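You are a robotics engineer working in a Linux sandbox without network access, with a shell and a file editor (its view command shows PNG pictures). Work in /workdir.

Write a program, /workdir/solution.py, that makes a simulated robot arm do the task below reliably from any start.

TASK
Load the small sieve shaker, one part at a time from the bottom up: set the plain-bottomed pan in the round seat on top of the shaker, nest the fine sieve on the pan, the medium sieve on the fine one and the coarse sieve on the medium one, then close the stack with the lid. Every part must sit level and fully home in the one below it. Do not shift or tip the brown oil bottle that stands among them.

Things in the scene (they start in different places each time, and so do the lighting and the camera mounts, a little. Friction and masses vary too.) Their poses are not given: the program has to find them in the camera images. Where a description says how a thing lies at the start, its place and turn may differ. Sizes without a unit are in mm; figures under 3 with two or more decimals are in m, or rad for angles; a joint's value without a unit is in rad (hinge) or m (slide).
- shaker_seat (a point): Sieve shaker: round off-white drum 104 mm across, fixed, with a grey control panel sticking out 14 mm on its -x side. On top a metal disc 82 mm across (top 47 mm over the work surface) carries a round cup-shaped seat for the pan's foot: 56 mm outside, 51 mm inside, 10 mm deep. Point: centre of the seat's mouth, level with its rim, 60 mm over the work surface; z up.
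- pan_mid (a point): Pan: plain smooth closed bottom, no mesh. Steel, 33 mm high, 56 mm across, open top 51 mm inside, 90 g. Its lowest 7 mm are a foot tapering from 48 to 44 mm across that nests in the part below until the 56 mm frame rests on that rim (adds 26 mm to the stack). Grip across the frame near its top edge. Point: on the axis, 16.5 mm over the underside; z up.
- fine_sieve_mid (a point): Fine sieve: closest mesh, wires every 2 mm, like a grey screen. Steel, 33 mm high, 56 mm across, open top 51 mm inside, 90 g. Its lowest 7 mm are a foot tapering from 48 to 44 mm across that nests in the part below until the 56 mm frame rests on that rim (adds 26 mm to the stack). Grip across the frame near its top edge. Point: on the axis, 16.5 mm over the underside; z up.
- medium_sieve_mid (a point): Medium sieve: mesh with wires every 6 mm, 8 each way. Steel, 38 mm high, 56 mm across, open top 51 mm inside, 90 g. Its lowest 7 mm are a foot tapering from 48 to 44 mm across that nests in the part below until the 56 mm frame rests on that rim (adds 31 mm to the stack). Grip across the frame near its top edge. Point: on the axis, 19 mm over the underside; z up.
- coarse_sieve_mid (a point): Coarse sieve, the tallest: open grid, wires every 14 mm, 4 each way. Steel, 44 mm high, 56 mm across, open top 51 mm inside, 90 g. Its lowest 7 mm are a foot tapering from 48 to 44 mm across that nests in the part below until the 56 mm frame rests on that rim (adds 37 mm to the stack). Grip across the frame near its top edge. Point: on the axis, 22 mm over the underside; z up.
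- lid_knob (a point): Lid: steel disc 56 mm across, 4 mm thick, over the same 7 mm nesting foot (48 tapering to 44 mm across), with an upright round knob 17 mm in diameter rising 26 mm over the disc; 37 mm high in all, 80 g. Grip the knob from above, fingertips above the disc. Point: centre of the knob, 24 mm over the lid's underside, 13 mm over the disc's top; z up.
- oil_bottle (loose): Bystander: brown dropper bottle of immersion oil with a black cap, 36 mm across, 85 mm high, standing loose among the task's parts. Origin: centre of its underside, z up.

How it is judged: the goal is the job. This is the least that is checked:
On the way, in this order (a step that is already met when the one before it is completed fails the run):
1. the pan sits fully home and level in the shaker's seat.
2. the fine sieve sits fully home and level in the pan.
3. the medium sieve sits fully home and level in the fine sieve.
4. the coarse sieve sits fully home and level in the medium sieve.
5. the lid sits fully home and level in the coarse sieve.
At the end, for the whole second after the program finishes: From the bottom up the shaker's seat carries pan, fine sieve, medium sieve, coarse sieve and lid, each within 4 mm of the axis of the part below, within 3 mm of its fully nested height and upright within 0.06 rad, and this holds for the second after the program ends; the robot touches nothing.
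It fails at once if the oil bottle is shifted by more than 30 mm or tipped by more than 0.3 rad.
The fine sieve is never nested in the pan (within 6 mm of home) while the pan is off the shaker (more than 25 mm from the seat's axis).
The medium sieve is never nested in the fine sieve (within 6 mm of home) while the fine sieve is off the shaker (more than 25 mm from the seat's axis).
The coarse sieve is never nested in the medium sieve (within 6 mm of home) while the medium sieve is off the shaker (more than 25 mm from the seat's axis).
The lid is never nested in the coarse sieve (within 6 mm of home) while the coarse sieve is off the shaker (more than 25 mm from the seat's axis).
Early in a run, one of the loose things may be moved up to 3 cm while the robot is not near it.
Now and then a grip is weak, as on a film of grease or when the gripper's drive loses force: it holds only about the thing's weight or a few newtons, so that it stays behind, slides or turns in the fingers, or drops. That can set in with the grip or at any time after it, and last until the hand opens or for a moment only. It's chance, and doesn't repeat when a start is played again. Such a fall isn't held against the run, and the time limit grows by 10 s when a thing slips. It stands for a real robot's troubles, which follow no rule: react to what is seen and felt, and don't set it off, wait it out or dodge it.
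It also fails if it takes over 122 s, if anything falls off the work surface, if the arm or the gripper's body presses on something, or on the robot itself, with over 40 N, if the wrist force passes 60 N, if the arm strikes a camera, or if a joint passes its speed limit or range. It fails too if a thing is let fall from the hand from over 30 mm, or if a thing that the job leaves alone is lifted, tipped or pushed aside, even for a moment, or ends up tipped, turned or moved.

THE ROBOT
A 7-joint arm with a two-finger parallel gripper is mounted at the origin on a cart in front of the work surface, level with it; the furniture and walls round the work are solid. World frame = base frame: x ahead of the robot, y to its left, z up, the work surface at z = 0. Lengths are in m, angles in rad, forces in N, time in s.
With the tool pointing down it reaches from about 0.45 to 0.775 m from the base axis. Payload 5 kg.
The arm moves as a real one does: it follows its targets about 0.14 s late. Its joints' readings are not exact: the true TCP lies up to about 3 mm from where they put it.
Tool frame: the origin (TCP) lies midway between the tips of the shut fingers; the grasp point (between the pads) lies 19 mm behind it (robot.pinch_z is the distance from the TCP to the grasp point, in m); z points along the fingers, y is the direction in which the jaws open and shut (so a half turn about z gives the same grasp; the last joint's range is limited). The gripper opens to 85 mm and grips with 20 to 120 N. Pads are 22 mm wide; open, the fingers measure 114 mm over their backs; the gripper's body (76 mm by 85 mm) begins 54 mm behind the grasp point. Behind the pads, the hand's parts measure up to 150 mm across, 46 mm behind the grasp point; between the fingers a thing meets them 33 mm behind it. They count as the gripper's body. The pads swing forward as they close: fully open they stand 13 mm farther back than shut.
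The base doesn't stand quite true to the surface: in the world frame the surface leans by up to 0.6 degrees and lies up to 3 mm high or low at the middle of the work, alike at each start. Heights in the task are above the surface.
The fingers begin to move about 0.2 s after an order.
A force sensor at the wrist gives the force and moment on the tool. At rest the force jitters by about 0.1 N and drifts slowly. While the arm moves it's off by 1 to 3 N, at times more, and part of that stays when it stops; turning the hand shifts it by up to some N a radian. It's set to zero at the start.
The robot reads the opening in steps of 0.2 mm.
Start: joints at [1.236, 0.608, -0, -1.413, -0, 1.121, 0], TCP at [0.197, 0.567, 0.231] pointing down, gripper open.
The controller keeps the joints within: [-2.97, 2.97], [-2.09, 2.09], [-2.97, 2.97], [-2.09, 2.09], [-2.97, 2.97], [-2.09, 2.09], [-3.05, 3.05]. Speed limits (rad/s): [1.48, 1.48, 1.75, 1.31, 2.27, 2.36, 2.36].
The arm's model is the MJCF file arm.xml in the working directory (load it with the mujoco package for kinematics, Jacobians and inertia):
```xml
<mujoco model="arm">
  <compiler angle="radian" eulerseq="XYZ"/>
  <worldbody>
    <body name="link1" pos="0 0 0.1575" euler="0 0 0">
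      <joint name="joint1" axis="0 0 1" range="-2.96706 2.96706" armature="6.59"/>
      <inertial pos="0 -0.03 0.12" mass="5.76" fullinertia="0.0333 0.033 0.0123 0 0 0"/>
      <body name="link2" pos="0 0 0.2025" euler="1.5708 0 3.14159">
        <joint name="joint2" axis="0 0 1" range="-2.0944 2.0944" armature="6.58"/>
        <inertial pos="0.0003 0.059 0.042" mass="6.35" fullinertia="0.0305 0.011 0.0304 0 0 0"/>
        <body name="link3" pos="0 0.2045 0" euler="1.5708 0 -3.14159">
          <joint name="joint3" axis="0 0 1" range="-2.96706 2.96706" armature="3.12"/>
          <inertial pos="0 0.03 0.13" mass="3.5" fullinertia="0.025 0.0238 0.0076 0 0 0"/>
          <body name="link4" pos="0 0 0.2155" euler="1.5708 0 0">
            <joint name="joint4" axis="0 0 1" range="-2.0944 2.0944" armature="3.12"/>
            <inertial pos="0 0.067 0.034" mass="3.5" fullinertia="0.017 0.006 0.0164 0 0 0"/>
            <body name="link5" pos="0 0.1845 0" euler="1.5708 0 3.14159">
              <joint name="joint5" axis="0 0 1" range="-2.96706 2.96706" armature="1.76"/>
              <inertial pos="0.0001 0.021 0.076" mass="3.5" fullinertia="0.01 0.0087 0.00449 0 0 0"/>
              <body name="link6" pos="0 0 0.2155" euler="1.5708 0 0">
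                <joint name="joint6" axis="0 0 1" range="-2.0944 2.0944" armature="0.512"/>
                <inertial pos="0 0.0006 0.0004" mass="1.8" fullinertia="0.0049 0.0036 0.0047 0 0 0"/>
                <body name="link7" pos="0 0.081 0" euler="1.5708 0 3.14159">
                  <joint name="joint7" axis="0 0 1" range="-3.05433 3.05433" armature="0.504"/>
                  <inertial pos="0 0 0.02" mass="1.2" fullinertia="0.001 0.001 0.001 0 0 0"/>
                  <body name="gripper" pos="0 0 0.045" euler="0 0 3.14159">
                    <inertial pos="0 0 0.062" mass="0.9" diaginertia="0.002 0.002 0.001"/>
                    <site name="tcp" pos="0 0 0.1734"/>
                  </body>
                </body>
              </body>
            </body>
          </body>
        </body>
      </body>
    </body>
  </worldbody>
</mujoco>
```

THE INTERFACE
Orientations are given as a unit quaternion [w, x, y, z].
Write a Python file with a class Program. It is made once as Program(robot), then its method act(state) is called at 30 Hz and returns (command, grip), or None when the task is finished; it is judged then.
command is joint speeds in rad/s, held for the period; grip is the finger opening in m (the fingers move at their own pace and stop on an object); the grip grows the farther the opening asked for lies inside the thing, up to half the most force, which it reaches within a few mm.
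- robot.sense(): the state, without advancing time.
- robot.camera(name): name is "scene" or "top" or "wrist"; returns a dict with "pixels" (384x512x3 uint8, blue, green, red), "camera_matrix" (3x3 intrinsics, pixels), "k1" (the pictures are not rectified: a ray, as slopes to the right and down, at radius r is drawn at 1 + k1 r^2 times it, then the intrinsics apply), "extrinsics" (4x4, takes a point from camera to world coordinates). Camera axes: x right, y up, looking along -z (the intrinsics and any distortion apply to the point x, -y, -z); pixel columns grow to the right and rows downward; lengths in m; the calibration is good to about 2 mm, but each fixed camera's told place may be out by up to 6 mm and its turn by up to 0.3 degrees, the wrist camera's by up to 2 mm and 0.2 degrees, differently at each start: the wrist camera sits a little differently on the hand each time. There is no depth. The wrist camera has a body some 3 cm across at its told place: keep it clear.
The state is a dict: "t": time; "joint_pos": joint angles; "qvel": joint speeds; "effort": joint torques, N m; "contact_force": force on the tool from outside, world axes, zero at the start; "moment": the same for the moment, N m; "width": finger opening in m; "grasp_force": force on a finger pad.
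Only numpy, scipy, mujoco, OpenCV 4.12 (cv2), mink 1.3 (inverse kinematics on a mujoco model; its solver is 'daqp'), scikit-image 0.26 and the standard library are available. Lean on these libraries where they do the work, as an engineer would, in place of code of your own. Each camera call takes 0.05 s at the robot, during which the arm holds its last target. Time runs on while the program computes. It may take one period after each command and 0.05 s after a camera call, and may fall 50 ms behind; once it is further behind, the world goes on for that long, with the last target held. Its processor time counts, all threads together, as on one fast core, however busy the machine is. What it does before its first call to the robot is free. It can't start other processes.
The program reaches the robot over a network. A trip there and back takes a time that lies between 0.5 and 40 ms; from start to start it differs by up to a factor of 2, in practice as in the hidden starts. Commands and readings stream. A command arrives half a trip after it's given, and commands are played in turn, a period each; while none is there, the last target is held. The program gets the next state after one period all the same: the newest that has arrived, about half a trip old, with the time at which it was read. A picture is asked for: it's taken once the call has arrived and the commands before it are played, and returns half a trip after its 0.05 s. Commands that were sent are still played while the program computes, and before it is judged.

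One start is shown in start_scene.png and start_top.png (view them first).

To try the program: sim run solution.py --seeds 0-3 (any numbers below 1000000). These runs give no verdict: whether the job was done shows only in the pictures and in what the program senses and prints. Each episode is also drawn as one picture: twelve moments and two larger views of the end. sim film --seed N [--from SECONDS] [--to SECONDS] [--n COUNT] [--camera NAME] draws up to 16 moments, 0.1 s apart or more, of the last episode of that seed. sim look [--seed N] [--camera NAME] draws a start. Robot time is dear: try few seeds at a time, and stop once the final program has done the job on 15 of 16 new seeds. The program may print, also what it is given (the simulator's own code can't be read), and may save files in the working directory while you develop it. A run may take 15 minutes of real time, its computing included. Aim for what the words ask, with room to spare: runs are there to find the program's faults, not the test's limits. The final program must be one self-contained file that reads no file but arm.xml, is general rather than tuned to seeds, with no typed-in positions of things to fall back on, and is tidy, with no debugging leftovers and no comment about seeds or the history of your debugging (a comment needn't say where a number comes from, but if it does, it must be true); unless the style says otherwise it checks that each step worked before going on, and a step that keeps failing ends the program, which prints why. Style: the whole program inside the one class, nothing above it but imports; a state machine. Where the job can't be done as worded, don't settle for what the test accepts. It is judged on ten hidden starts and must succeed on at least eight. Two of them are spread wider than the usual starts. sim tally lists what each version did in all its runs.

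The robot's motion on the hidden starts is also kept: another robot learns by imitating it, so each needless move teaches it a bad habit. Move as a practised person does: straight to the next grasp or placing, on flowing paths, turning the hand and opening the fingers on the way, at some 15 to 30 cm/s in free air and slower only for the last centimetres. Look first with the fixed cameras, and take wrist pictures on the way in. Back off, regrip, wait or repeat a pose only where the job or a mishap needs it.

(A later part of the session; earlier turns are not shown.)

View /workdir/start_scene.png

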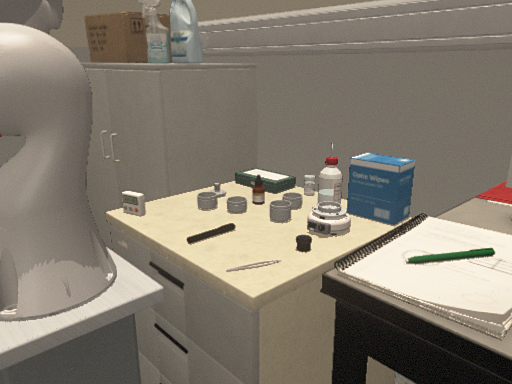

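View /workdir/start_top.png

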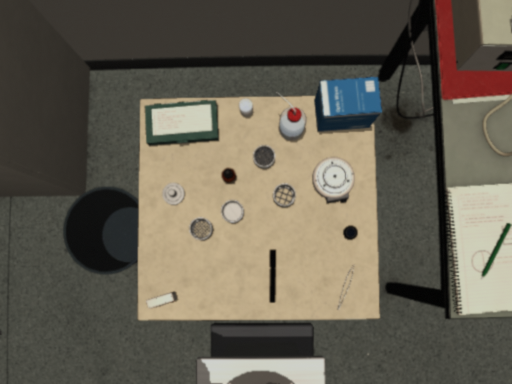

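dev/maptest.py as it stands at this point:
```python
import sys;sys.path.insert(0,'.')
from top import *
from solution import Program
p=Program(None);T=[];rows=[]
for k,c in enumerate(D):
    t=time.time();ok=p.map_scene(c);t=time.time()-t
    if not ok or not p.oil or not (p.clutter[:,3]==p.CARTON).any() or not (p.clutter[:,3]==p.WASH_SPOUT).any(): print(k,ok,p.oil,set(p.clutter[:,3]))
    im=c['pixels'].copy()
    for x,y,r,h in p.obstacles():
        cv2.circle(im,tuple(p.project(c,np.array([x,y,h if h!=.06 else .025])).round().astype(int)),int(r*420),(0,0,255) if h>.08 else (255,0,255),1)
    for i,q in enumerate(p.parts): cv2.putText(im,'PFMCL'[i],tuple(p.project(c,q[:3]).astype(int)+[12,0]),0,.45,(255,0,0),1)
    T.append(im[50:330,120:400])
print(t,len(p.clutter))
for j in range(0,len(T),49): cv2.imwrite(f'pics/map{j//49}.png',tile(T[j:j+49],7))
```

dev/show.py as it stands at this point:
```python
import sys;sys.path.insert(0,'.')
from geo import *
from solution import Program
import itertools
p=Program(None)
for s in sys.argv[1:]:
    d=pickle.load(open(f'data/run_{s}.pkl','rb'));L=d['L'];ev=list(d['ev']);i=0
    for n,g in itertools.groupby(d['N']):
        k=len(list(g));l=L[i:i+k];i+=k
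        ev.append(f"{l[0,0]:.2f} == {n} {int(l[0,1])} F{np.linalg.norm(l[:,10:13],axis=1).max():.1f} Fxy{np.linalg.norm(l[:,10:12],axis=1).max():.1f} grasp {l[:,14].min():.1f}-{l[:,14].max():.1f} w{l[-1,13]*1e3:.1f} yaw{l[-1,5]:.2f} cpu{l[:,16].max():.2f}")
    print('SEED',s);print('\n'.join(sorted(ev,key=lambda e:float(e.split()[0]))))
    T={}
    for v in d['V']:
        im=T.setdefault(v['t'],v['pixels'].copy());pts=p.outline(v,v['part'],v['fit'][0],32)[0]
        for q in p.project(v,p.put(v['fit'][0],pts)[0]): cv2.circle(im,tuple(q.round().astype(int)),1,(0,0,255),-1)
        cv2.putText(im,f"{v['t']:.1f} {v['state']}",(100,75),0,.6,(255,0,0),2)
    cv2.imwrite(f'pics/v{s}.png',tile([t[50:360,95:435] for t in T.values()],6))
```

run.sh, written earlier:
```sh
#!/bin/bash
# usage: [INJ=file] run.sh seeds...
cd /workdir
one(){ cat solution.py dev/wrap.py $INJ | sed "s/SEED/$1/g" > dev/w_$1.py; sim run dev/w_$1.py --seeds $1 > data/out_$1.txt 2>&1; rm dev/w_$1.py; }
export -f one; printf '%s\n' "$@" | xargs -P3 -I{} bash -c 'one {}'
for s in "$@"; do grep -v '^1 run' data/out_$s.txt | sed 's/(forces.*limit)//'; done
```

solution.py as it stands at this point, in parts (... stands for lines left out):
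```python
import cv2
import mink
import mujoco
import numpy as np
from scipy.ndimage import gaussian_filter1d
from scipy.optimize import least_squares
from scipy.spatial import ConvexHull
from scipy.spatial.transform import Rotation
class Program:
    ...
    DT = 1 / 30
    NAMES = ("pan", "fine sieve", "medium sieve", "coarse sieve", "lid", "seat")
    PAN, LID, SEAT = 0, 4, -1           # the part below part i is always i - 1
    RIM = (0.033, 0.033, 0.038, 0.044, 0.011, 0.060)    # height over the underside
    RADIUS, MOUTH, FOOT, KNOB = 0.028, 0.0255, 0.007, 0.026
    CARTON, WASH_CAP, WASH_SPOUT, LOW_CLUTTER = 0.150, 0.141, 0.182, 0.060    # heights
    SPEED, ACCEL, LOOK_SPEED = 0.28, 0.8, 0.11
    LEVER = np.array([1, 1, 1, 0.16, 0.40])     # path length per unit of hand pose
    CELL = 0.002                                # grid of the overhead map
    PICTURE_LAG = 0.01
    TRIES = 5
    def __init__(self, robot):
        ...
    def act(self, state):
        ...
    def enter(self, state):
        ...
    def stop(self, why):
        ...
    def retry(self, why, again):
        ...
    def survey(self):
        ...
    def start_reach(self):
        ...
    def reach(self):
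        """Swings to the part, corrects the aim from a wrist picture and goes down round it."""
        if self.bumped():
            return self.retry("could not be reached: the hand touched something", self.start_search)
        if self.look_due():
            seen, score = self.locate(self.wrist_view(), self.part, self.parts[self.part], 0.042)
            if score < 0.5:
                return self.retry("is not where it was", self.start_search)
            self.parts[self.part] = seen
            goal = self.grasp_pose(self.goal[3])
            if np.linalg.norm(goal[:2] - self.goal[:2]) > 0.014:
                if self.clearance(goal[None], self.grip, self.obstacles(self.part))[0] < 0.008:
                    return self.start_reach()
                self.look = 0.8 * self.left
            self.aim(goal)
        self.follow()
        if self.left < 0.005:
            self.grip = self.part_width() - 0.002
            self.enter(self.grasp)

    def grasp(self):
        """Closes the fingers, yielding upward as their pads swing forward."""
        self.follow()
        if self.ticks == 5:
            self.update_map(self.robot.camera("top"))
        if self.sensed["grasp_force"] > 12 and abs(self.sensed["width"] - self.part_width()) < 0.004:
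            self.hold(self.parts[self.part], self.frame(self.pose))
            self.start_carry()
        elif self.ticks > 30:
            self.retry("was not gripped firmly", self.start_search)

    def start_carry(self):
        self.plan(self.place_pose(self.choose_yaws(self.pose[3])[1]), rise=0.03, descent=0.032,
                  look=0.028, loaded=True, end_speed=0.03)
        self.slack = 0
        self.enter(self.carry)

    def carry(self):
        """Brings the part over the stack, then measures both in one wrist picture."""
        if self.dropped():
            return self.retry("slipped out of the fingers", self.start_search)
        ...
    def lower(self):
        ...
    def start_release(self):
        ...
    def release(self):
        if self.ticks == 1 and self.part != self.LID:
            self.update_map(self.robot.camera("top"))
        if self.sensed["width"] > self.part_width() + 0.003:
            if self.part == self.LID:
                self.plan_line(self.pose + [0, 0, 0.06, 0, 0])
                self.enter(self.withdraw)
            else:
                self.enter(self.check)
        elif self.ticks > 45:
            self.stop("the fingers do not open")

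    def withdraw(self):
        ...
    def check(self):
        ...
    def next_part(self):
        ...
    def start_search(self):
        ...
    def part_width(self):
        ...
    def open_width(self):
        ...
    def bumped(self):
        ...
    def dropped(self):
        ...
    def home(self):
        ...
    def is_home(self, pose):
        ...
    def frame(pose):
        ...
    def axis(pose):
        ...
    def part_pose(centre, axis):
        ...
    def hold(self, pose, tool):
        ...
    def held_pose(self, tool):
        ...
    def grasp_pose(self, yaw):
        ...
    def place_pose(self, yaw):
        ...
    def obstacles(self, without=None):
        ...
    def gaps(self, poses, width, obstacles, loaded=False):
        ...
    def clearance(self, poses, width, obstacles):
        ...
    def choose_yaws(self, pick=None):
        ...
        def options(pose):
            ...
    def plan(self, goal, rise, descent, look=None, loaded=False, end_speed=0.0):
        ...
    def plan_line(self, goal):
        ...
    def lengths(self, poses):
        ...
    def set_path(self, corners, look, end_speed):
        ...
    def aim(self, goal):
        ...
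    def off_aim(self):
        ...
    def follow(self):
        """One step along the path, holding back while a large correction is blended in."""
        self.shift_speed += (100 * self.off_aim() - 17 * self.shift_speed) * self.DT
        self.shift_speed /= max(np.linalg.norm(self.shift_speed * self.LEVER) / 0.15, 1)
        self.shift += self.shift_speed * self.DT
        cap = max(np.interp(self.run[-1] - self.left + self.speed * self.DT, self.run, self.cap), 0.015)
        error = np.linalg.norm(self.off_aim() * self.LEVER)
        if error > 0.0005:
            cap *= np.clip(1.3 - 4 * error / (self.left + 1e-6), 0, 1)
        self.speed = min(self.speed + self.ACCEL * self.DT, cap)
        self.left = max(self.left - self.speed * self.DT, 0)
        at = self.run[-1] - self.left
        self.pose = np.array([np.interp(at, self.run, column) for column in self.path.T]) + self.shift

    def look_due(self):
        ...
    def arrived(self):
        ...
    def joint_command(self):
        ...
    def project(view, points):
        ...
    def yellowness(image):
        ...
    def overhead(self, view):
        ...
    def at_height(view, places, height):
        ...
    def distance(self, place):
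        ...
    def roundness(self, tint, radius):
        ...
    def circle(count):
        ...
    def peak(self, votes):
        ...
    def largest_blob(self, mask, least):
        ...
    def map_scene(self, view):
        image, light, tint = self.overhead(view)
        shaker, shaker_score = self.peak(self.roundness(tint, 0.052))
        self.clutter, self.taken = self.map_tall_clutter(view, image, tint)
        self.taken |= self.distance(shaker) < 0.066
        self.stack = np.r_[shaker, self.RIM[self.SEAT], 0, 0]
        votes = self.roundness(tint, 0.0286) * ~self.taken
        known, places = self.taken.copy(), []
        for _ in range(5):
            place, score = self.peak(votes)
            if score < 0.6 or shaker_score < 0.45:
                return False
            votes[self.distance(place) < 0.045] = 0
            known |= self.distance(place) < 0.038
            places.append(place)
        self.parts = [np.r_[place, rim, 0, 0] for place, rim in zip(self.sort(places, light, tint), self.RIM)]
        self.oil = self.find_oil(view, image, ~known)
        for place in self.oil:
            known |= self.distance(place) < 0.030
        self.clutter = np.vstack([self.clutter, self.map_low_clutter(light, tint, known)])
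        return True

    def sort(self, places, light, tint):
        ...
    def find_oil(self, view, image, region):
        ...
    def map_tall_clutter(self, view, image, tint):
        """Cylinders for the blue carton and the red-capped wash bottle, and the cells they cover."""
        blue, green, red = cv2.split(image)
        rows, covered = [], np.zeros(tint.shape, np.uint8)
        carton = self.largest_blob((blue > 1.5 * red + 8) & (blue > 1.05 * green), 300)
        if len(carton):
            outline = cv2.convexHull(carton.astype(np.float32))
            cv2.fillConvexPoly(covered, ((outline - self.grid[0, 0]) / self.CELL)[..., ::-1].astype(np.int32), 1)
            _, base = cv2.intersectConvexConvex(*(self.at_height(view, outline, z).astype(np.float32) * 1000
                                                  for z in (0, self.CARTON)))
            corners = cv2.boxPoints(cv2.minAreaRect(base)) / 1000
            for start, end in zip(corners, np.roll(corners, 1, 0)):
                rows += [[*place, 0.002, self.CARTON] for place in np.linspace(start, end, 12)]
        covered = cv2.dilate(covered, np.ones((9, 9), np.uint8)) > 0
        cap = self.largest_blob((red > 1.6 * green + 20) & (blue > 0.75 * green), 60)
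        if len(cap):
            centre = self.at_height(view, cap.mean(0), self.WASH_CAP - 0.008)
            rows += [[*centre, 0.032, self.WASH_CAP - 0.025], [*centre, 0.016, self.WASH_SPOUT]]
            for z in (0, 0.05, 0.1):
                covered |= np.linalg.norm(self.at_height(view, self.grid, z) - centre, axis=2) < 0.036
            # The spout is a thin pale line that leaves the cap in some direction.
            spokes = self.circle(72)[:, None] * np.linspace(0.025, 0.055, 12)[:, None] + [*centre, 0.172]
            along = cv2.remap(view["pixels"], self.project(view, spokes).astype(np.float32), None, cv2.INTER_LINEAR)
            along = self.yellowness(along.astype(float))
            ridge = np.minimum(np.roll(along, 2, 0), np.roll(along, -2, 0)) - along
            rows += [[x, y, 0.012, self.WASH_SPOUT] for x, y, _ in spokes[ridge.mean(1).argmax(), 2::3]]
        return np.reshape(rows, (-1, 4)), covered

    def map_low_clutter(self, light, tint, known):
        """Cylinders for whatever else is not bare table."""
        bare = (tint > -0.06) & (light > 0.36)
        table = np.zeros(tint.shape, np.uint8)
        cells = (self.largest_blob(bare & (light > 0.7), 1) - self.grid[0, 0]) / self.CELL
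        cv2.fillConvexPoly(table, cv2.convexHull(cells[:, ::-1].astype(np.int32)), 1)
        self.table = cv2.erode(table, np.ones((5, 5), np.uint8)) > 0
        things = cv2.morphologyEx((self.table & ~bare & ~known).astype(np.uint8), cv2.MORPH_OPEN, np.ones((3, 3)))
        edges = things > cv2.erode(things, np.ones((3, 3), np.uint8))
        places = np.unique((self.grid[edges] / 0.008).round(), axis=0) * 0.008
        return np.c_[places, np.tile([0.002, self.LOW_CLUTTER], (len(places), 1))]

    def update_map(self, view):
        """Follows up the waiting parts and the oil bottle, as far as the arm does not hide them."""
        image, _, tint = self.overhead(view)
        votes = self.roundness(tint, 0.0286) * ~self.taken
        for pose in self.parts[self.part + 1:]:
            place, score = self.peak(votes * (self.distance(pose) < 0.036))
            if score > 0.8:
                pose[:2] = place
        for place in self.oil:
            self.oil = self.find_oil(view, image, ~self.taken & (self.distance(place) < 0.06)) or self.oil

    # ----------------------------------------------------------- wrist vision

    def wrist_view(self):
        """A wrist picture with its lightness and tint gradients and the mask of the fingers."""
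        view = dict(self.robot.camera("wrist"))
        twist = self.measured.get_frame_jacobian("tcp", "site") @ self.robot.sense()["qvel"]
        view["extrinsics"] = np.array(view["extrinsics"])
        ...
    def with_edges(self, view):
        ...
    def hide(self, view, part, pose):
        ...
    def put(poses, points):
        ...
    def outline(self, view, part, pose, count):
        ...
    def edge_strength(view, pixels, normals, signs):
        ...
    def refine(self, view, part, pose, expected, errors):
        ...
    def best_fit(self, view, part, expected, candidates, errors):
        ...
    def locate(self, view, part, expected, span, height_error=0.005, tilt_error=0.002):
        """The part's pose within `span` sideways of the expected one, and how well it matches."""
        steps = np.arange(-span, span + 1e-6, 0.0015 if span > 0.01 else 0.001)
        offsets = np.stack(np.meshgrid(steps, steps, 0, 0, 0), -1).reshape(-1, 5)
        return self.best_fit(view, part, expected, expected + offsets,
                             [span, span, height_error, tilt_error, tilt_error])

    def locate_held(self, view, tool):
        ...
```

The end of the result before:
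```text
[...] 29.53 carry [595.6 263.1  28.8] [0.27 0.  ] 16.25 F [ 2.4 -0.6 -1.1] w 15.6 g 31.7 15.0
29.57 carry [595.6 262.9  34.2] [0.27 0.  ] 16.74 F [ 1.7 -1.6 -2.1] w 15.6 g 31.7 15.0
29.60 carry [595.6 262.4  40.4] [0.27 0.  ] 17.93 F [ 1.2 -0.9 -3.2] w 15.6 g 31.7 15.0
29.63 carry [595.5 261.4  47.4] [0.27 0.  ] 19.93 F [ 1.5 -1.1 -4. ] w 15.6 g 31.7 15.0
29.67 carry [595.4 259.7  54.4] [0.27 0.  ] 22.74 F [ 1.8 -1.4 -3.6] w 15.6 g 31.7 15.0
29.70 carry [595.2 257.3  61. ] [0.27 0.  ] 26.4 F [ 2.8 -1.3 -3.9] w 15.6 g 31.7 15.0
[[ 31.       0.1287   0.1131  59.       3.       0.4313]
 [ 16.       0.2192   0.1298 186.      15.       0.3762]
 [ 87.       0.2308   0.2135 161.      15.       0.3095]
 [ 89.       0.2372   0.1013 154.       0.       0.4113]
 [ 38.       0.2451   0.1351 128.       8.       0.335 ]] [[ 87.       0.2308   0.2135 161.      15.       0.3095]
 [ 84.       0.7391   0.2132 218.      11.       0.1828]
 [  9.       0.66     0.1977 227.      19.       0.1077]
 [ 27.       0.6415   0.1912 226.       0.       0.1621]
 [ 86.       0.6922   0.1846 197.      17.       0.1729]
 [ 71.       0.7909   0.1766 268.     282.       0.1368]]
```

```bash
cd /workdir; cat > dev/ed.py <<'E'
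def edit(*pairs):
    s=open('/workdir/solution.py').read()
    for a,b in pairs:
        assert s.count(a)==1,(s.count(a),a)
        s=s.replace(a,b)
    open('/workdir/solution.py','w').write(s)
def method(name,new):
    import re
    s=open('/workdir/solution.py').read()
    i=s.index(f'    def {name}(');m=re.search(r'\n\n    (def |@|# ---)',s[i:]);j=i+m.start()+1 if m else len(s)
    open('/workdir/solution.py','w').write(s[:i]+new.lstrip('\n')+s[j:])
E
cd dev; python - <<'E'
from ed import *
edit(("            self.grip = self.part_width() - 0.002\n","            self.grip = self.part_width() + 0.0005\n"),
("self.run, self.cap), 0.015)","self.run, self.cap), 0.03)"),
('''        offsets = np.stack(np.meshgrid(steps, steps, 0, 0, 0), -1).reshape(-1, 5)
''','''        heights = [-0.003, 0, 0.003] if height_error > 0.002 and span < 0.02 else 0
        offsets = np.stack(np.meshgrid(steps, steps, heights, 0, 0), -1).reshape(-1, 5)
'''),
("bare & (light > 0.7), 1)","bare & (light > 0.45), 1)"),
("ridge.mean(1).argmax()","ridge.clip(-0.02, 0.02).mean(1).argmax()"),
("self.find_oil(view, image, ~known)","self.find_oil(view, image, light, ~known)"),
("        self.clutter, self.taken = self","        self.table = self.find_table(light, tint)\n        self.clutter, self.taken = self"),
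)
method('grasp','''
    def grasp(self):
        """Squeezes gradually, rising a little as the pads swing forward."""
        if self.left > 0:
            return self.follow()
        if self.grip > self.part_width():
            self.update_map(self.robot.camera("top"))
        self.grip = max(self.grip - 0.0006, self.part_width() - 0.002)
        if self.pose[2] < self.goal[2] + 0.003:
            self.pose[2] += 0.009 * self.DT
        if self.sensed["grasp_force"] > 10 and abs(self.sensed["width"] - self.part_width()) < 0.004:
            self.hold(self.parts[self.part], self.tool)
            self.start_carry()
        elif self.ticks > 30:
            self.retry("was not gripped firmly", self.start_search)
''')
method('find_oil','''
    def find_table(self, light, tint):
        table = np.zeros(tint.shape, np.uint8)
        cv2.fillConvexPoly(table, cv2.convexHull(self.cells(self.largest_blob((tint > -0.05) & (light > 0.45), 1))), 1)
        return cv2.erode(table, np.ones((5, 5))) > 0

    def cells(self, places):
        """Places as (column, row) points for drawing on the map."""
        return ((places - self.grid[0, 0]) / self.CELL)[..., ::-1].round().astype(np.int32)

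    def find_oil(self, view, image, light, region):
        """The place of the small dark reddish patch, as a list of one, or of none if not seen."""
        red = np.log((image[..., 2] + 8) / (image[..., 1] + 8))
        brown = (red - np.median(red[self.table])).clip(0, 0.3) * (light < 0.6) * self.table
        votes = cv2.blur(brown, (17, 17)) - cv2.blur(brown, (41, 41))
        place, score = self.peak(votes * region)
        return [self.at_height(view, place, 0.04)] if score > 0.025 else []
''')
method('map_low_clutter','''
    def map_low_clutter(self, light, tint, known):
        """Cylinders for whatever else is not bare table."""
        things = self.table & ((tint < -0.06) | (light < 0.36)) & ~known
        things = cv2.morphologyEx(things.astype(np.uint8), cv2.MORPH_OPEN, np.ones((3, 3)))
        edges = things > cv2.erode(things, np.ones((3, 3)))
        places = np.unique((self.grid[edges] / 0.008).round(), axis=0) * 0.008
        return np.c_[places, np.tile([0.002, self.LOW_CLUTTER], (len(places), 1))]

    def arm_mask(self, view):
        """The cells of the map that the arm hides."""
        joints = np.vstack([self.measured.data.xpos[2:], self.tool[:3, 3]])
        eye = view["extrinsics"][:3, 3]
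        scales = (eye[2] - 0.025) / (eye[2] - joints[:, 2])
        points = self.cells(eye[:2] + (joints[:, :2] - eye[:2]) * scales[:, None]).tolist()
        mask = np.zeros(self.table.shape, np.uint8)
        for start, end, width in zip(points, points[1:], scales[:-1] * ([0.16] * 5 + [0.12] * 2)):
            cv2.line(mask, start, end, 1, int(width / self.CELL))
        return mask > 0
''')
method('update_map','''
    def update_map(self, view):
        """Follows up the waiting parts and the oil bottle, as far as the arm does not hide them."""
        image, light, tint = self.overhead(view)
        shown = ~self.taken & ~self.arm_mask(view)
        votes = self.roundness(tint, 0.0286) * shown
        for pose in self.parts[self.part + 1:]:
            place, score = self.peak(votes * (self.distance(pose) < 0.036))
            if score > 0.8:
                pose[:2] = place
        for place in self.oil:
            self.oil = self.find_oil(view, image, light, shown & (self.distance(place) < 0.04)) or self.oil
''')
edit(("((outline - self.grid[0, 0]) / self.CELL)[..., ::-1].astype(np.int32)","self.cells(outline)"))
E
cd ..; cat > dev/inj_wait.py <<'E'
    def start_search(s): s.enter(s.waiting)
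    def waiting(s):
        if s.ticks>40: s.stop('dev')
E
python dev/maptest.py; time INJ=dev/inj_wait.py dev/run.sh 2 4 5 8 11 14; python dev/show.py 2 4 5 8 11 14 | grep -E "SEED|fit|== (grasp|carry)|release \["
```

```text
0.04706835746765137 281
seed 2: ran (36.36 s)
  peaks : {'wrist_N': 21.42, 'joint_speed': 0.53}
  printed:
    The shaker is loaded.
seed 2 drawn, picture: /workdir/pics/film_23_2.png
seed 4: ran (37.43 s)
  peaks : {'wrist_N': 20.97, 'joint_speed': 0.75}
  printed:
    The shaker is loaded.
seed 4 drawn, picture: /workdir/pics/film_22_4.png
seed 5: ran (32.62 s)
  peaks : {'wrist_N': 26.65, 'joint_speed': 0.46}
  printed:
    The shaker is loaded.
seed 5 drawn, picture: /workdir/pics/film_24_5.png
seed 8: ran (34.23 s)
  peaks : {'wrist_N': 22.42, 'joint_speed': 0.73}
  printed:
    The shaker is loaded.
seed 8 drawn, picture: /workdir/pics/film_25_8.png
seed 11: ran (35.03 s)
  peaks : {'wrist_N': 45.01, 'joint_speed': 0.5}
  printed:
    6.3 s: the pan could not be lined up with the seat
    The shaker is loaded.
seed 11 drawn, picture: /workdir/pics/film_26_11.png
seed 14: ran (36.68 s)
  peaks : {'wrist_N': 17.25, 'joint_speed': 0.62}
  printed:
    The shaker is loaded.
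seed 14 drawn, picture: /workdir/pics/film_27_14.png
SEED 2
3.20 reach fit 0 [-3.6, -2.0, -3.5, -0.3, -0.3] 0.94
3.79 == grasp 0 F1.5 Fxy1.3 grasp 0.0-15.1 w55.0 yaw2.13 cpu0.02
4.38 == carry 0 F4.0 Fxy3.0 grasp 28.0-31.3 w54.6 yaw2.41 cpu0.04
5.55 carry fit 0 [0.7, 0.5, 0.3, 2.7, -4.4] 0.81
5.55 carry fit -1 [1.0, 0.2, -4.8, -0.7, -1.0] 0.64
6.81 release [-0.0, 0.0, 0.8, 2.7, -4.7]
7.14 check fit 0 [0.0, -0.0, 0.8, 9.6, -8.2] 0.81
9.07 reach fit 1 [-5.3, -1.2, -2.2, 0.7, 0.3] 0.93
9.67 == grasp 1 F1.4 Fxy1.4 grasp 0.0-16.4 w55.0 yaw2.32 cpu0.02
10.26 == carry 1 F4.9 Fxy3.6 grasp 29.7-32.9 w54.6 yaw2.27 cpu0.03
12.19 carry fit 1 [0.6, 0.6, 0.2, 0.3, -4.4] 0.84
12.19 carry fit 0 [-0.8, 0.1, 0.0, 35.2, 36.0] 0.81
13.55 release [0.1, 0.0, -0.2, 1.0, -4.2]
13.88 check fit 1 [0.0, 0.2, 0.5, 13.1, 4.1] 0.87
15.75 reach fit 2 [-3.8, -1.1, -2.1, -0.3, -0.2] 0.93
16.31 == grasp 2 F1.7 Fxy1.3 grasp 0.0-18.2 w55.0 yaw2.21 cpu0.02
16.90 == carry 2 F5.4 Fxy5.0 grasp 14.2-33.3 w55.2 yaw2.13 cpu0.03
18.70 carry fit 2 [0.6, 0.6, 0.4, 3.6, -0.7] 0.8
18.70 carry fit 1 [-0.6, -0.4, 0.0, -0.5, -0.1] 0.8
20.06 release [0.1, 0.1, -0.6, 3.3, -0.9]
20.39 check fit 2 [-0.0, 0.4, 0.2, 17.7, 7.3] 0.86
22.89 reach fit 3 [-8.3, -4.5, -1.3, -2.2, 6.7] 0.94
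23.48 == grasp 3 F1.3 Fxy1.0 grasp 0.0-17.0 w55.0 yaw0.79 cpu0.02
24.07 == carry 3 F5.0 Fxy3.4 grasp 29.7-32.9 w54.6 yaw0.74 cpu0.03
26.27 carry fit 3 [1.2, -0.2, 0.4, -2.4, -5.9] 0.82
26.27 carry fit 2 [-4.0, -0.8, 0.0, -0.3, 0.6] 0.82
27.70 release [0.2, 0.0, -0.6, -4.2, 1.0]
28.03 check fit 3 [0.1, -0.3, -1.1, 4.7, 18.2] 0.83
29.80 reach fit 4 [-6.2, -2.5, -3.2, 0.7, -0.3] 0.89
30.39 == grasp 4 F2.0 Fxy1.6 grasp 0.0-18.9 w16.0 yaw0.02 cpu0.01
30.98 == carry 4 F3.7 Fxy3.2 grasp 29.5-32.2 w15.6 yaw0.03 cpu0.03
32.62 carry fit 4 [1.0, -1.0, 0.2, 39.4, 19.2] 0.82
32.62 carry fit 3 [-2.0, 1.6, -0.0, 0.0, 25.5] 0.72
33.98 release [0.2, -0.1, -0.3, 40.1, 18.8]
34.94 check fit 4 [-0.2, -0.1, -0.5, 33.6, 18.0] 0.89
SEED 4
3.83 reach fit 0 [6.4, -2.6, -4.3, -0.9, 0.5] 0.83
4.42 == grasp 0 F2.2 Fxy1.3 grasp 0.0-16.5 w55.0 yaw1.28 cpu0.01
5.02 == carry 0 F4.5 Fxy2.9 grasp 29.8-33.1 w54.6 yaw0.29 cpu0.03
7.25 carry fit 0 [0.4, -0.6, -0.7, 8.3, 8.1] 0.76
7.25 carry fit -1 [8.8, -2.7, -6.5, -0.3, 15.8] 0.73
8.57 release [-0.2, 0.0, 1.0, 8.2, 9.1]
8.91 check fit 0 [0.0, 0.1, 0.9, 4.3, 17.8] 0.83
11.28 reach fit 1 [2.6, -2.7, -2.1, -0.0, 9.0] 0.95
11.87 == grasp 1 F2.0 Fxy2.0 grasp 0.0-16.1 w55.0 yaw0.27 cpu0.02
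12.46 == carry 1 F5.8 Fxy5.6 grasp 29.6-32.9 w54.6 yaw0.01 cpu0.03
14.62 carry fit 1 [0.8, -0.7, -0.6, 2.1, 7.8] 0.92
14.62 carry fit 0 [-1.1, 0.6, 0.0, 0.5, 16.7] 0.71
15.92 release [0.2, -0.1, -0.0, 4.5, 16.4]
16.25 check fit 1 [0.1, -0.2, -0.2, 6.9, 23.9] 0.93
17.52 reach fit 2 [3.6, -2.6, -4.7, 0.8, 11.0] 0.88
18.11 == grasp 2 F2.2 Fxy2.1 grasp 0.0-17.2 w55.0 yaw0.06 cpu0.01
18.70 == carry 2 F4.2 Fxy3.3 grasp 27.6-33.4 w54.8 yaw0.01 cpu0.03
20.00 carry fit 2 [0.5, -0.6, -0.6, 1.0, 1.0] 0.85
20.00 carry fit 1 [-1.0, 0.1, 0.1, -0.4, 19.6] 0.83
21.26 release [0.1, -0.1, 0.2, 2.3, 11.9]
21.59 check fit 2 [0.2, -0.3, -0.0, 6.7, 19.6] 0.94
23.66 reach fit 3 [1.1, -2.4, -2.5, 4.3, 10.7] 0.84
24.25 == grasp 3 F2.3 Fxy2.0 grasp 0.0-17.7 w55.0 yaw0.07 cpu0.02
24.84 == carry 3 F5.6 Fxy5.3 grasp 30.1-33.3 w54.6 yaw0.01 cpu0.03
26.84 carry fit 3 [0.6, -0.7, -0.5, -1.3, 4.0] 0.85
26.84 carry fit 2 [-0.9, 0.4, 0.0, -0.3, 19.7] 0.86
28.10 release [0.1, -0.1, 0.2, 3.7, 14.5]
28.43 check fit 3 [-0.0, -0.2, 0.0, 5.0, 17.9] 0.93
30.83 reach fit 4 [7.1, 1.0, -6.0, -0.6, 0.8] 0.8
31.43 == grasp 4 F3.3 Fxy3.1 grasp 0.0-20.1 w16.3 yaw-2.52 cpu0.01
32.02 == carry 4 F5.7 Fxy4.4 grasp 31.4-34.2 w15.6 yaw-2.51 cpu0.02
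33.62 carry fit 4 [-0.9, 0.2, 1.1, 22.5, 5.4] 0.61
33.62 carry fit 3 [1.1, 2.4, 0.0, 2.3, -2.2] 0.67
35.04 release [-0.1, -0.1, -0.8, 22.0, 6.3]
36.01 check fit 4 [-0.4, -0.3, -0.5, 16.0, 24.7] 0.88
SEED 5
2.33 reach fit 0 [-0.8, 1.2, -1.9, -1.7, 0.1] 0.84
2.89 == grasp 0 F1.6 Fxy1.6 grasp 0.0-17.9 w55.0 yaw1.53 cpu0.02
3.52 == carry 0 F4.3 Fxy3.8 grasp 30.2-33.3 w54.6 yaw1.51 cpu0.03
5.08 carry fit 0 [1.2, 0.2, -0.1, -7.4, 3.2] 0.85
5.08 carry fit -1 [-1.1, 1.1, -4.3, -9.5, 0.1] 0.65
6.34 release [0.1, -0.0, 0.8, -9.0, 3.3]
6.67 check fit 0 [0.2, -0.2, 0.5, -14.0, 9.4] 0.87
8.01 reach fit 1 [-0.5, -0.2, -3.6, -1.2, 0.8] 0.93
8.57 == grasp 1 F2.2 Fxy2.0 grasp 0.0-16.3 w55.0 yaw1.44 cpu0.02
9.16 == carry 1 F3.9 Fxy3.1 grasp 29.3-32.6 w54.6 yaw1.37 cpu0.02
10.49 carry fit 1 [1.1, -0.3, -0.3, -2.0, 3.8] 0.89
10.49 carry fit 0 [-0.9, -0.7, 0.2, -9.5, 0.6] 0.56
11.78 release [0.1, 0.0, -0.1, -3.1, 4.7]
12.12 check fit 1 [0.2, 0.0, -0.1, -5.6, 12.0] 0.87
13.48 reach fit 2 [-1.0, 2.0, -3.9, -2.6, 2.6] 0.84
14.04 == grasp 2 F1.6 Fxy1.6 grasp 0.0-16.4 w55.0 yaw1.12 cpu0.02
14.63 == carry 2 F4.3 Fxy3.1 grasp 30.1-33.4 w54.6 yaw1.09 cpu0.03
15.97 carry fit 2 [1.1, -0.5, -0.5, -2.4, 10.7] 0.8
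15.97 carry fit 1 [-0.5, -1.0, 0.1, -11.1, 1.3] 0.8
17.32 release [0.1, 0.0, -0.3, -4.9, 13.3]
17.66 check fit 2 [0.1, 0.0, -0.3, -8.8, 12.3] 0.9
19.43 reach fit 3 [1.9, -0.3, -5.0, -1.1, 2.0] 0.79
20.02 == grasp 3 F1.5 Fxy1.4 grasp 0.0-17.3 w55.0 yaw1.30 cpu0.01
20.61 == carry 3 F4.1 Fxy3.1 grasp 30.0-33.2 w54.6 yaw1.23 cpu0.02
22.44 carry fit 3 [1.0, -0.6, -0.0, -1.4, 5.3] 0.79
22.44 carry fit 2 [-0.3, -0.4, 0.1, -13.1, 0.3] 0.76
23.73 release [0.1, 0.0, 0.0, -2.4, 7.3]
24.07 check fit 3 [0.2, -0.0, 0.0, -8.9, 9.2] 0.88
25.87 reach fit 4 [-2.4, 0.0, -2.7, 0.5, -0.3] 0.84
26.46 == grasp 4 F3.0 Fxy1.8 grasp 0.0-19.5 w16.3 yaw0.97 cpu0.01
27.05 == carry 4 F4.0 Fxy2.6 grasp 30.5-33.3 w15.6 yaw0.95 cpu0.03
28.75 carry fit 4 [1.8, 0.5, 0.5, 0.3, 19.0] 0.82
28.75 carry fit 3 [-1.0, -0.4, -0.0, -17.4, 2.9] 0.83
30.24 release [0.3, 0.2, -0.5, 0.8, 18.7]
31.21 check fit 4 [0.1, 0.1, -1.3, 5.0, 19.2] 0.91
SEED 8
2.41 reach fit 0 [14.0, 5.2, -0.5, -2.5, 0.9] 0.79
2.66 reach fit 0 [-0.0, -0.0, -0.1, -0.9, 3.2] 0.85
3.14 == grasp 0 F2.1 Fxy1.9 grasp 0.0-16.5 w55.0 yaw0.81 cpu0.02
3.73 == carry 0 F4.2 Fxy3.7 grasp 29.8-32.4 w54.6 yaw0.80 cpu0.03
5.76 carry fit 0 [0.4, 0.5, -0.1, -0.8, 7.7] 0.77
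5.76 carry fit -1 [3.9, 2.1, -4.9, -1.4, 0.7] 0.77
6.93 release [-0.1, -0.1, 1.6, -4.1, 11.8]
7.25 check fit 0 [-0.1, -0.1, 1.7, -5.0, 11.2] 0.81
9.49 reach fit 1 [-3.9, 1.7, -0.7, 0.9, 9.5] 0.93
10.04 == grasp 1 F3.8 Fxy3.8 grasp 0.0-18.0 w55.0 yaw-0.18 cpu0.02
10.62 == carry 1 F6.3 Fxy6.2 grasp 29.9-32.4 w54.6 yaw-0.17 cpu0.03
12.79 carry fit 1 [0.6, -0.1, 0.1, -0.4, 7.8] 0.89
12.79 carry fit 0 [-1.2, 1.5, -0.0, -0.1, 10.3] 0.68
14.07 release [0.2, -0.1, -0.1, 0.5, 17.2]
14.39 check fit 1 [0.1, -0.2, -0.1, 6.2, 23.3] 0.95
16.04 reach fit 2 [-0.3, 2.2, -3.5, -0.8, 1.7] 0.85
16.62 == grasp 2 F1.8 Fxy1.2 grasp 0.0-15.1 w55.0 yaw1.05 cpu0.02
17.20 == carry 2 F4.2 Fxy4.2 grasp 28.0-30.6 w54.6 yaw1.09 cpu0.03
18.53 carry fit 2 [0.1, 0.3, 0.1, 5.9, 5.7] 0.81
18.53 carry fit 1 [0.6, -2.3, -0.0, -6.3, 2.0] 0.75
19.75 release [-0.1, 0.2, 0.4, 5.0, 7.3]
20.06 check fit 2 [-0.1, 0.1, 0.2, -4.2, 14.9] 0.89
21.77 reach fit 3 [-2.5, 0.6, -1.6, -4.4, 3.0] 0.93
22.32 == grasp 3 F1.3 Fxy1.1 grasp 0.0-17.0 w55.0 yaw0.99 cpu0.02
22.91 == carry 3 F3.7 Fxy2.9 grasp 28.9-31.4 w54.6 yaw0.95 cpu0.03
24.57 carry fit 3 [0.2, 0.3, -0.0, 2.2, 3.8] 0.86
24.57 carry fit 2 [-0.8, -0.1, 0.0, -0.8, 1.9] 0.74
25.86 release [0.1, 0.0, -0.1, -2.0, 7.0]
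26.18 check fit 3 [0.1, -0.1, -0.1, -1.1, 11.5] 0.86
27.79 reach fit 4 [0.3, -1.5, -4.9, 0.5, -0.3] 0.88
28.33 == grasp 4 F2.0 Fxy1.2 grasp 0.0-19.6 w16.0 yaw0.94 cpu0.01
28.92 == carry 4 F3.9 Fxy3.4 grasp 30.3-32.5 w15.6 yaw0.95 cpu0.03
30.52 carry fit 4 [0.5, 1.0, 1.4, 1.6, -6.1] 0.7
30.52 carry fit 3 [-0.5, -0.5, 0.0, -9.1, 3.3] 0.72
31.86 release [0.1, 0.1, -0.3, 2.1, -6.4]
32.83 check fit 4 [-0.3, -0.3, -0.8, 12.4, 6.7] 0.84
SEED 11
2.58 reach fit 0 [14.8, -20.5, -3.5, -1.1, -0.2] 0.9
3.57 reach fit 0 [-0.3, 0.6, 0.1, -0.3, 0.1] 0.83
4.15 == grasp 0 F2.1 Fxy1.2 grasp 0.0-18.2 w55.0 yaw2.18 cpu0.02
4.73 == carry 0 F4.0 Fxy3.7 grasp 30.4-33.0 w54.6 yaw2.13 cpu0.04
6.33 carry fit 0 [0.9, 0.8, 1.0, -0.9, -5.0] 0.79
6.33 carry fit -1 [0.5, 7.9, -1.2, -0.1, 0.1] 0.21
7.12 carry fit 0 [0.1, -0.0, -0.1, -3.2, 2.0] 0.77
7.12 carry fit -1 [14.3, -0.5, -6.7, -0.5, -0.6] 0.7
8.27 release [-0.2, 0.0, 2.8, -5.5, -3.1]
8.58 check fit 0 [-0.1, -0.1, 2.7, -7.9, -5.5] 0.81
10.43 reach fit 1 [8.9, -0.1, -3.7, 0.8, -0.0] 0.56
11.02 == grasp 1 F1.9 Fxy1.4 grasp 0.0-17.7 w55.0 yaw2.38 cpu0.02
11.63 == carry 1 F4.0 Fxy3.9 grasp 31.4-34.2 w54.6 yaw2.27 cpu0.03
13.37 carry fit 1 [0.7, 1.0, 2.4, -0.7, -3.7] 0.91
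13.37 carry fit 0 [-0.3, -0.3, 0.0, -3.7, -1.4] 0.56
14.65 release [0.0, 0.1, 0.2, 0.2, -3.8]
14.97 check fit 1 [0.1, -0.0, 0.2, -2.5, -2.0] 0.84
16.62 reach fit 2 [7.5, -2.4, -4.8, -0.7, 0.8] 0.95
17.20 == grasp 2 F1.3 Fxy1.2 grasp 0.0-16.1 w55.0 yaw1.20 cpu0.02
17.78 == carry 2 F4.8 Fxy3.1 grasp 29.4-32.1 w54.6 yaw1.16 cpu0.03
19.15 carry fit 2 [1.2, -0.1, 1.0, 4.4, 5.8] 0.89
19.15 carry fit 1 [-3.4, -1.8, 0.0, -3.7, 1.5] 0.7
20.47 release [0.2, 0.1, 0.2, 3.7, 6.5]
20.78 check fit 2 [0.2, -0.1, -0.0, -4.4, 10.5] 0.85
22.33 reach fit 3 [7.3, -1.5, -5.4, -0.2, 1.3] 0.98
22.92 == grasp 3 F1.7 Fxy1.4 grasp 0.0-19.3 w55.0 yaw1.06 cpu0.02
23.50 == carry 3 F3.7 Fxy3.6 grasp 31.6-34.2 w54.6 yaw1.01 cpu0.03
25.03 carry fit 3 [1.3, 0.1, 1.1, 2.9, 3.9] 0.93
25.03 carry fit 2 [-0.8, -0.2, 0.1, 0.0, 0.3] 0.59
26.32 release [0.1, 0.0, 0.2, 2.7, 5.2]
26.63 check fit 3 [0.2, -0.2, -0.1, -6.6, 11.4] 0.93
28.45 reach fit 4 [6.6, -3.4, -5.7, 0.2, -0.1] 0.72
29.07 == grasp 4 F2.3 Fxy1.6 grasp 0.0-20.0 w16.0 yaw0.38 cpu0.02
29.65 == carry 4 F4.6 Fxy3.3 grasp 30.9-33.2 w15.6 yaw0.31 cpu0.04
31.35 carry fit 4 [1.4, -0.4, 1.7, -25.6, 1.4] 0.76
31.35 carry fit 3 [-2.1, 1.3, 0.1, 3.5, -46.1] 0.9
32.67 release [0.1, -0.1, 0.2, -25.5, 1.4]
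33.63 check fit 4 [-0.3, -0.5, -0.0, -14.9, 16.3] 0.94
SEED 14
3.38 reach fit 0 [-2.3, -7.3, -3.0, 0.4, 0.9] 0.7
3.96 == grasp 0 F1.3 Fxy1.3 grasp 0.0-16.2 w55.0 yaw0.45 cpu0.02
4.54 == carry 0 F4.5 Fxy4.3 grasp 14.3-30.7 w55.0 yaw0.48 cpu0.04
6.61 carry fit 0 [1.0, -0.7, -1.7, -9.4, 13.8] 0.79
6.61 carry fit -1 [5.8, -8.5, -0.9, 0.6, 0.6] 0.51
8.06 release [-0.1, 0.2, -0.3, -9.0, 14.5]
8.38 check fit 0 [-0.3, -0.1, -0.3, 0.4, 16.0] 0.83
10.28 reach fit 1 [-3.8, -7.2, -1.7, 0.2, 6.8] 0.91
10.87 == grasp 1 F1.6 Fxy1.5 grasp 0.0-18.2 w55.0 yaw-0.26 cpu0.02
11.48 == carry 1 F5.1 Fxy3.9 grasp 29.8-32.2 w54.6 yaw-0.09 cpu0.03
13.28 carry fit 1 [0.6, -1.2, -0.5, 7.0, 9.9] 0.89
13.28 carry fit 0 [-1.5, 0.9, 0.1, -0.4, 13.3] 0.68
14.59 release [0.1, -0.1, -0.1, 6.0, 16.6]
14.91 check fit 1 [-0.0, -0.1, -0.2, 6.5, 20.1] 0.93
16.23 reach fit 2 [-2.0, -4.4, -0.2, 1.2, 8.9] 0.86
16.81 == grasp 2 F1.5 Fxy1.4 grasp 0.0-15.7 w55.0 yaw-0.35 cpu0.02
17.39 == carry 2 F3.7 Fxy2.9 grasp 28.8-31.4 w54.6 yaw-0.37 cpu0.03
18.73 carry fit 2 [-0.1, -1.2, -0.7, 7.8, 0.7] 0.89
18.73 carry fit 1 [-1.0, 0.4, 0.0, 0.4, 6.9] 0.76
19.97 release [0.1, -0.1, 0.2, 9.1, 9.5]
20.28 check fit 2 [-0.2, -0.1, 0.1, 9.6, 15.0] 0.92
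22.57 reach fit 3 [-2.1, -6.1, -2.9, 6.9, 10.9] 0.75
23.14 == grasp 3 F2.5 Fxy2.1 grasp 0.0-17.5 w55.0 yaw-0.52 cpu0.02
23.73 == carry 3 F5.6 Fxy3.3 grasp 29.3-31.8 w54.6 yaw-0.51 cpu0.03
25.96 carry fit 3 [0.2, -1.4, -0.3, 3.7, 0.6] 0.83
25.96 carry fit 2 [-0.5, 0.1, 0.0, 1.6, 18.4] 0.91
27.24 release [0.0, -0.1, 0.1, 10.4, 11.6]
27.56 check fit 3 [-0.1, 0.1, -0.1, 12.5, 15.6] 0.91
29.71 reach fit 4 [2.1, -5.4, -2.9, -0.5, 0.1] 0.91
30.29 == grasp 4 F2.9 Fxy2.9 grasp 0.0-19.1 w16.0 yaw-1.02 cpu0.02
30.88 == carry 4 F5.8 Fxy5.3 grasp 29.5-31.7 w15.6 yaw-1.07 cpu0.03
33.04 carry fit 4 [-0.6, -1.3, 0.5, 9.8, 4.9] 0.57
33.04 carry fit 3 [-0.0, 0.9, -0.0, 12.0, 16.5] 0.91
34.33 release [-0.1, -0.2, -0.1, 9.2, 5.0]
35.29 check fit 4 [-0.2, -0.3, -0.5, -5.0, 9.6] 0.84

real	2m36.976s
user	0m0.213s
sys	0m0.055s
```

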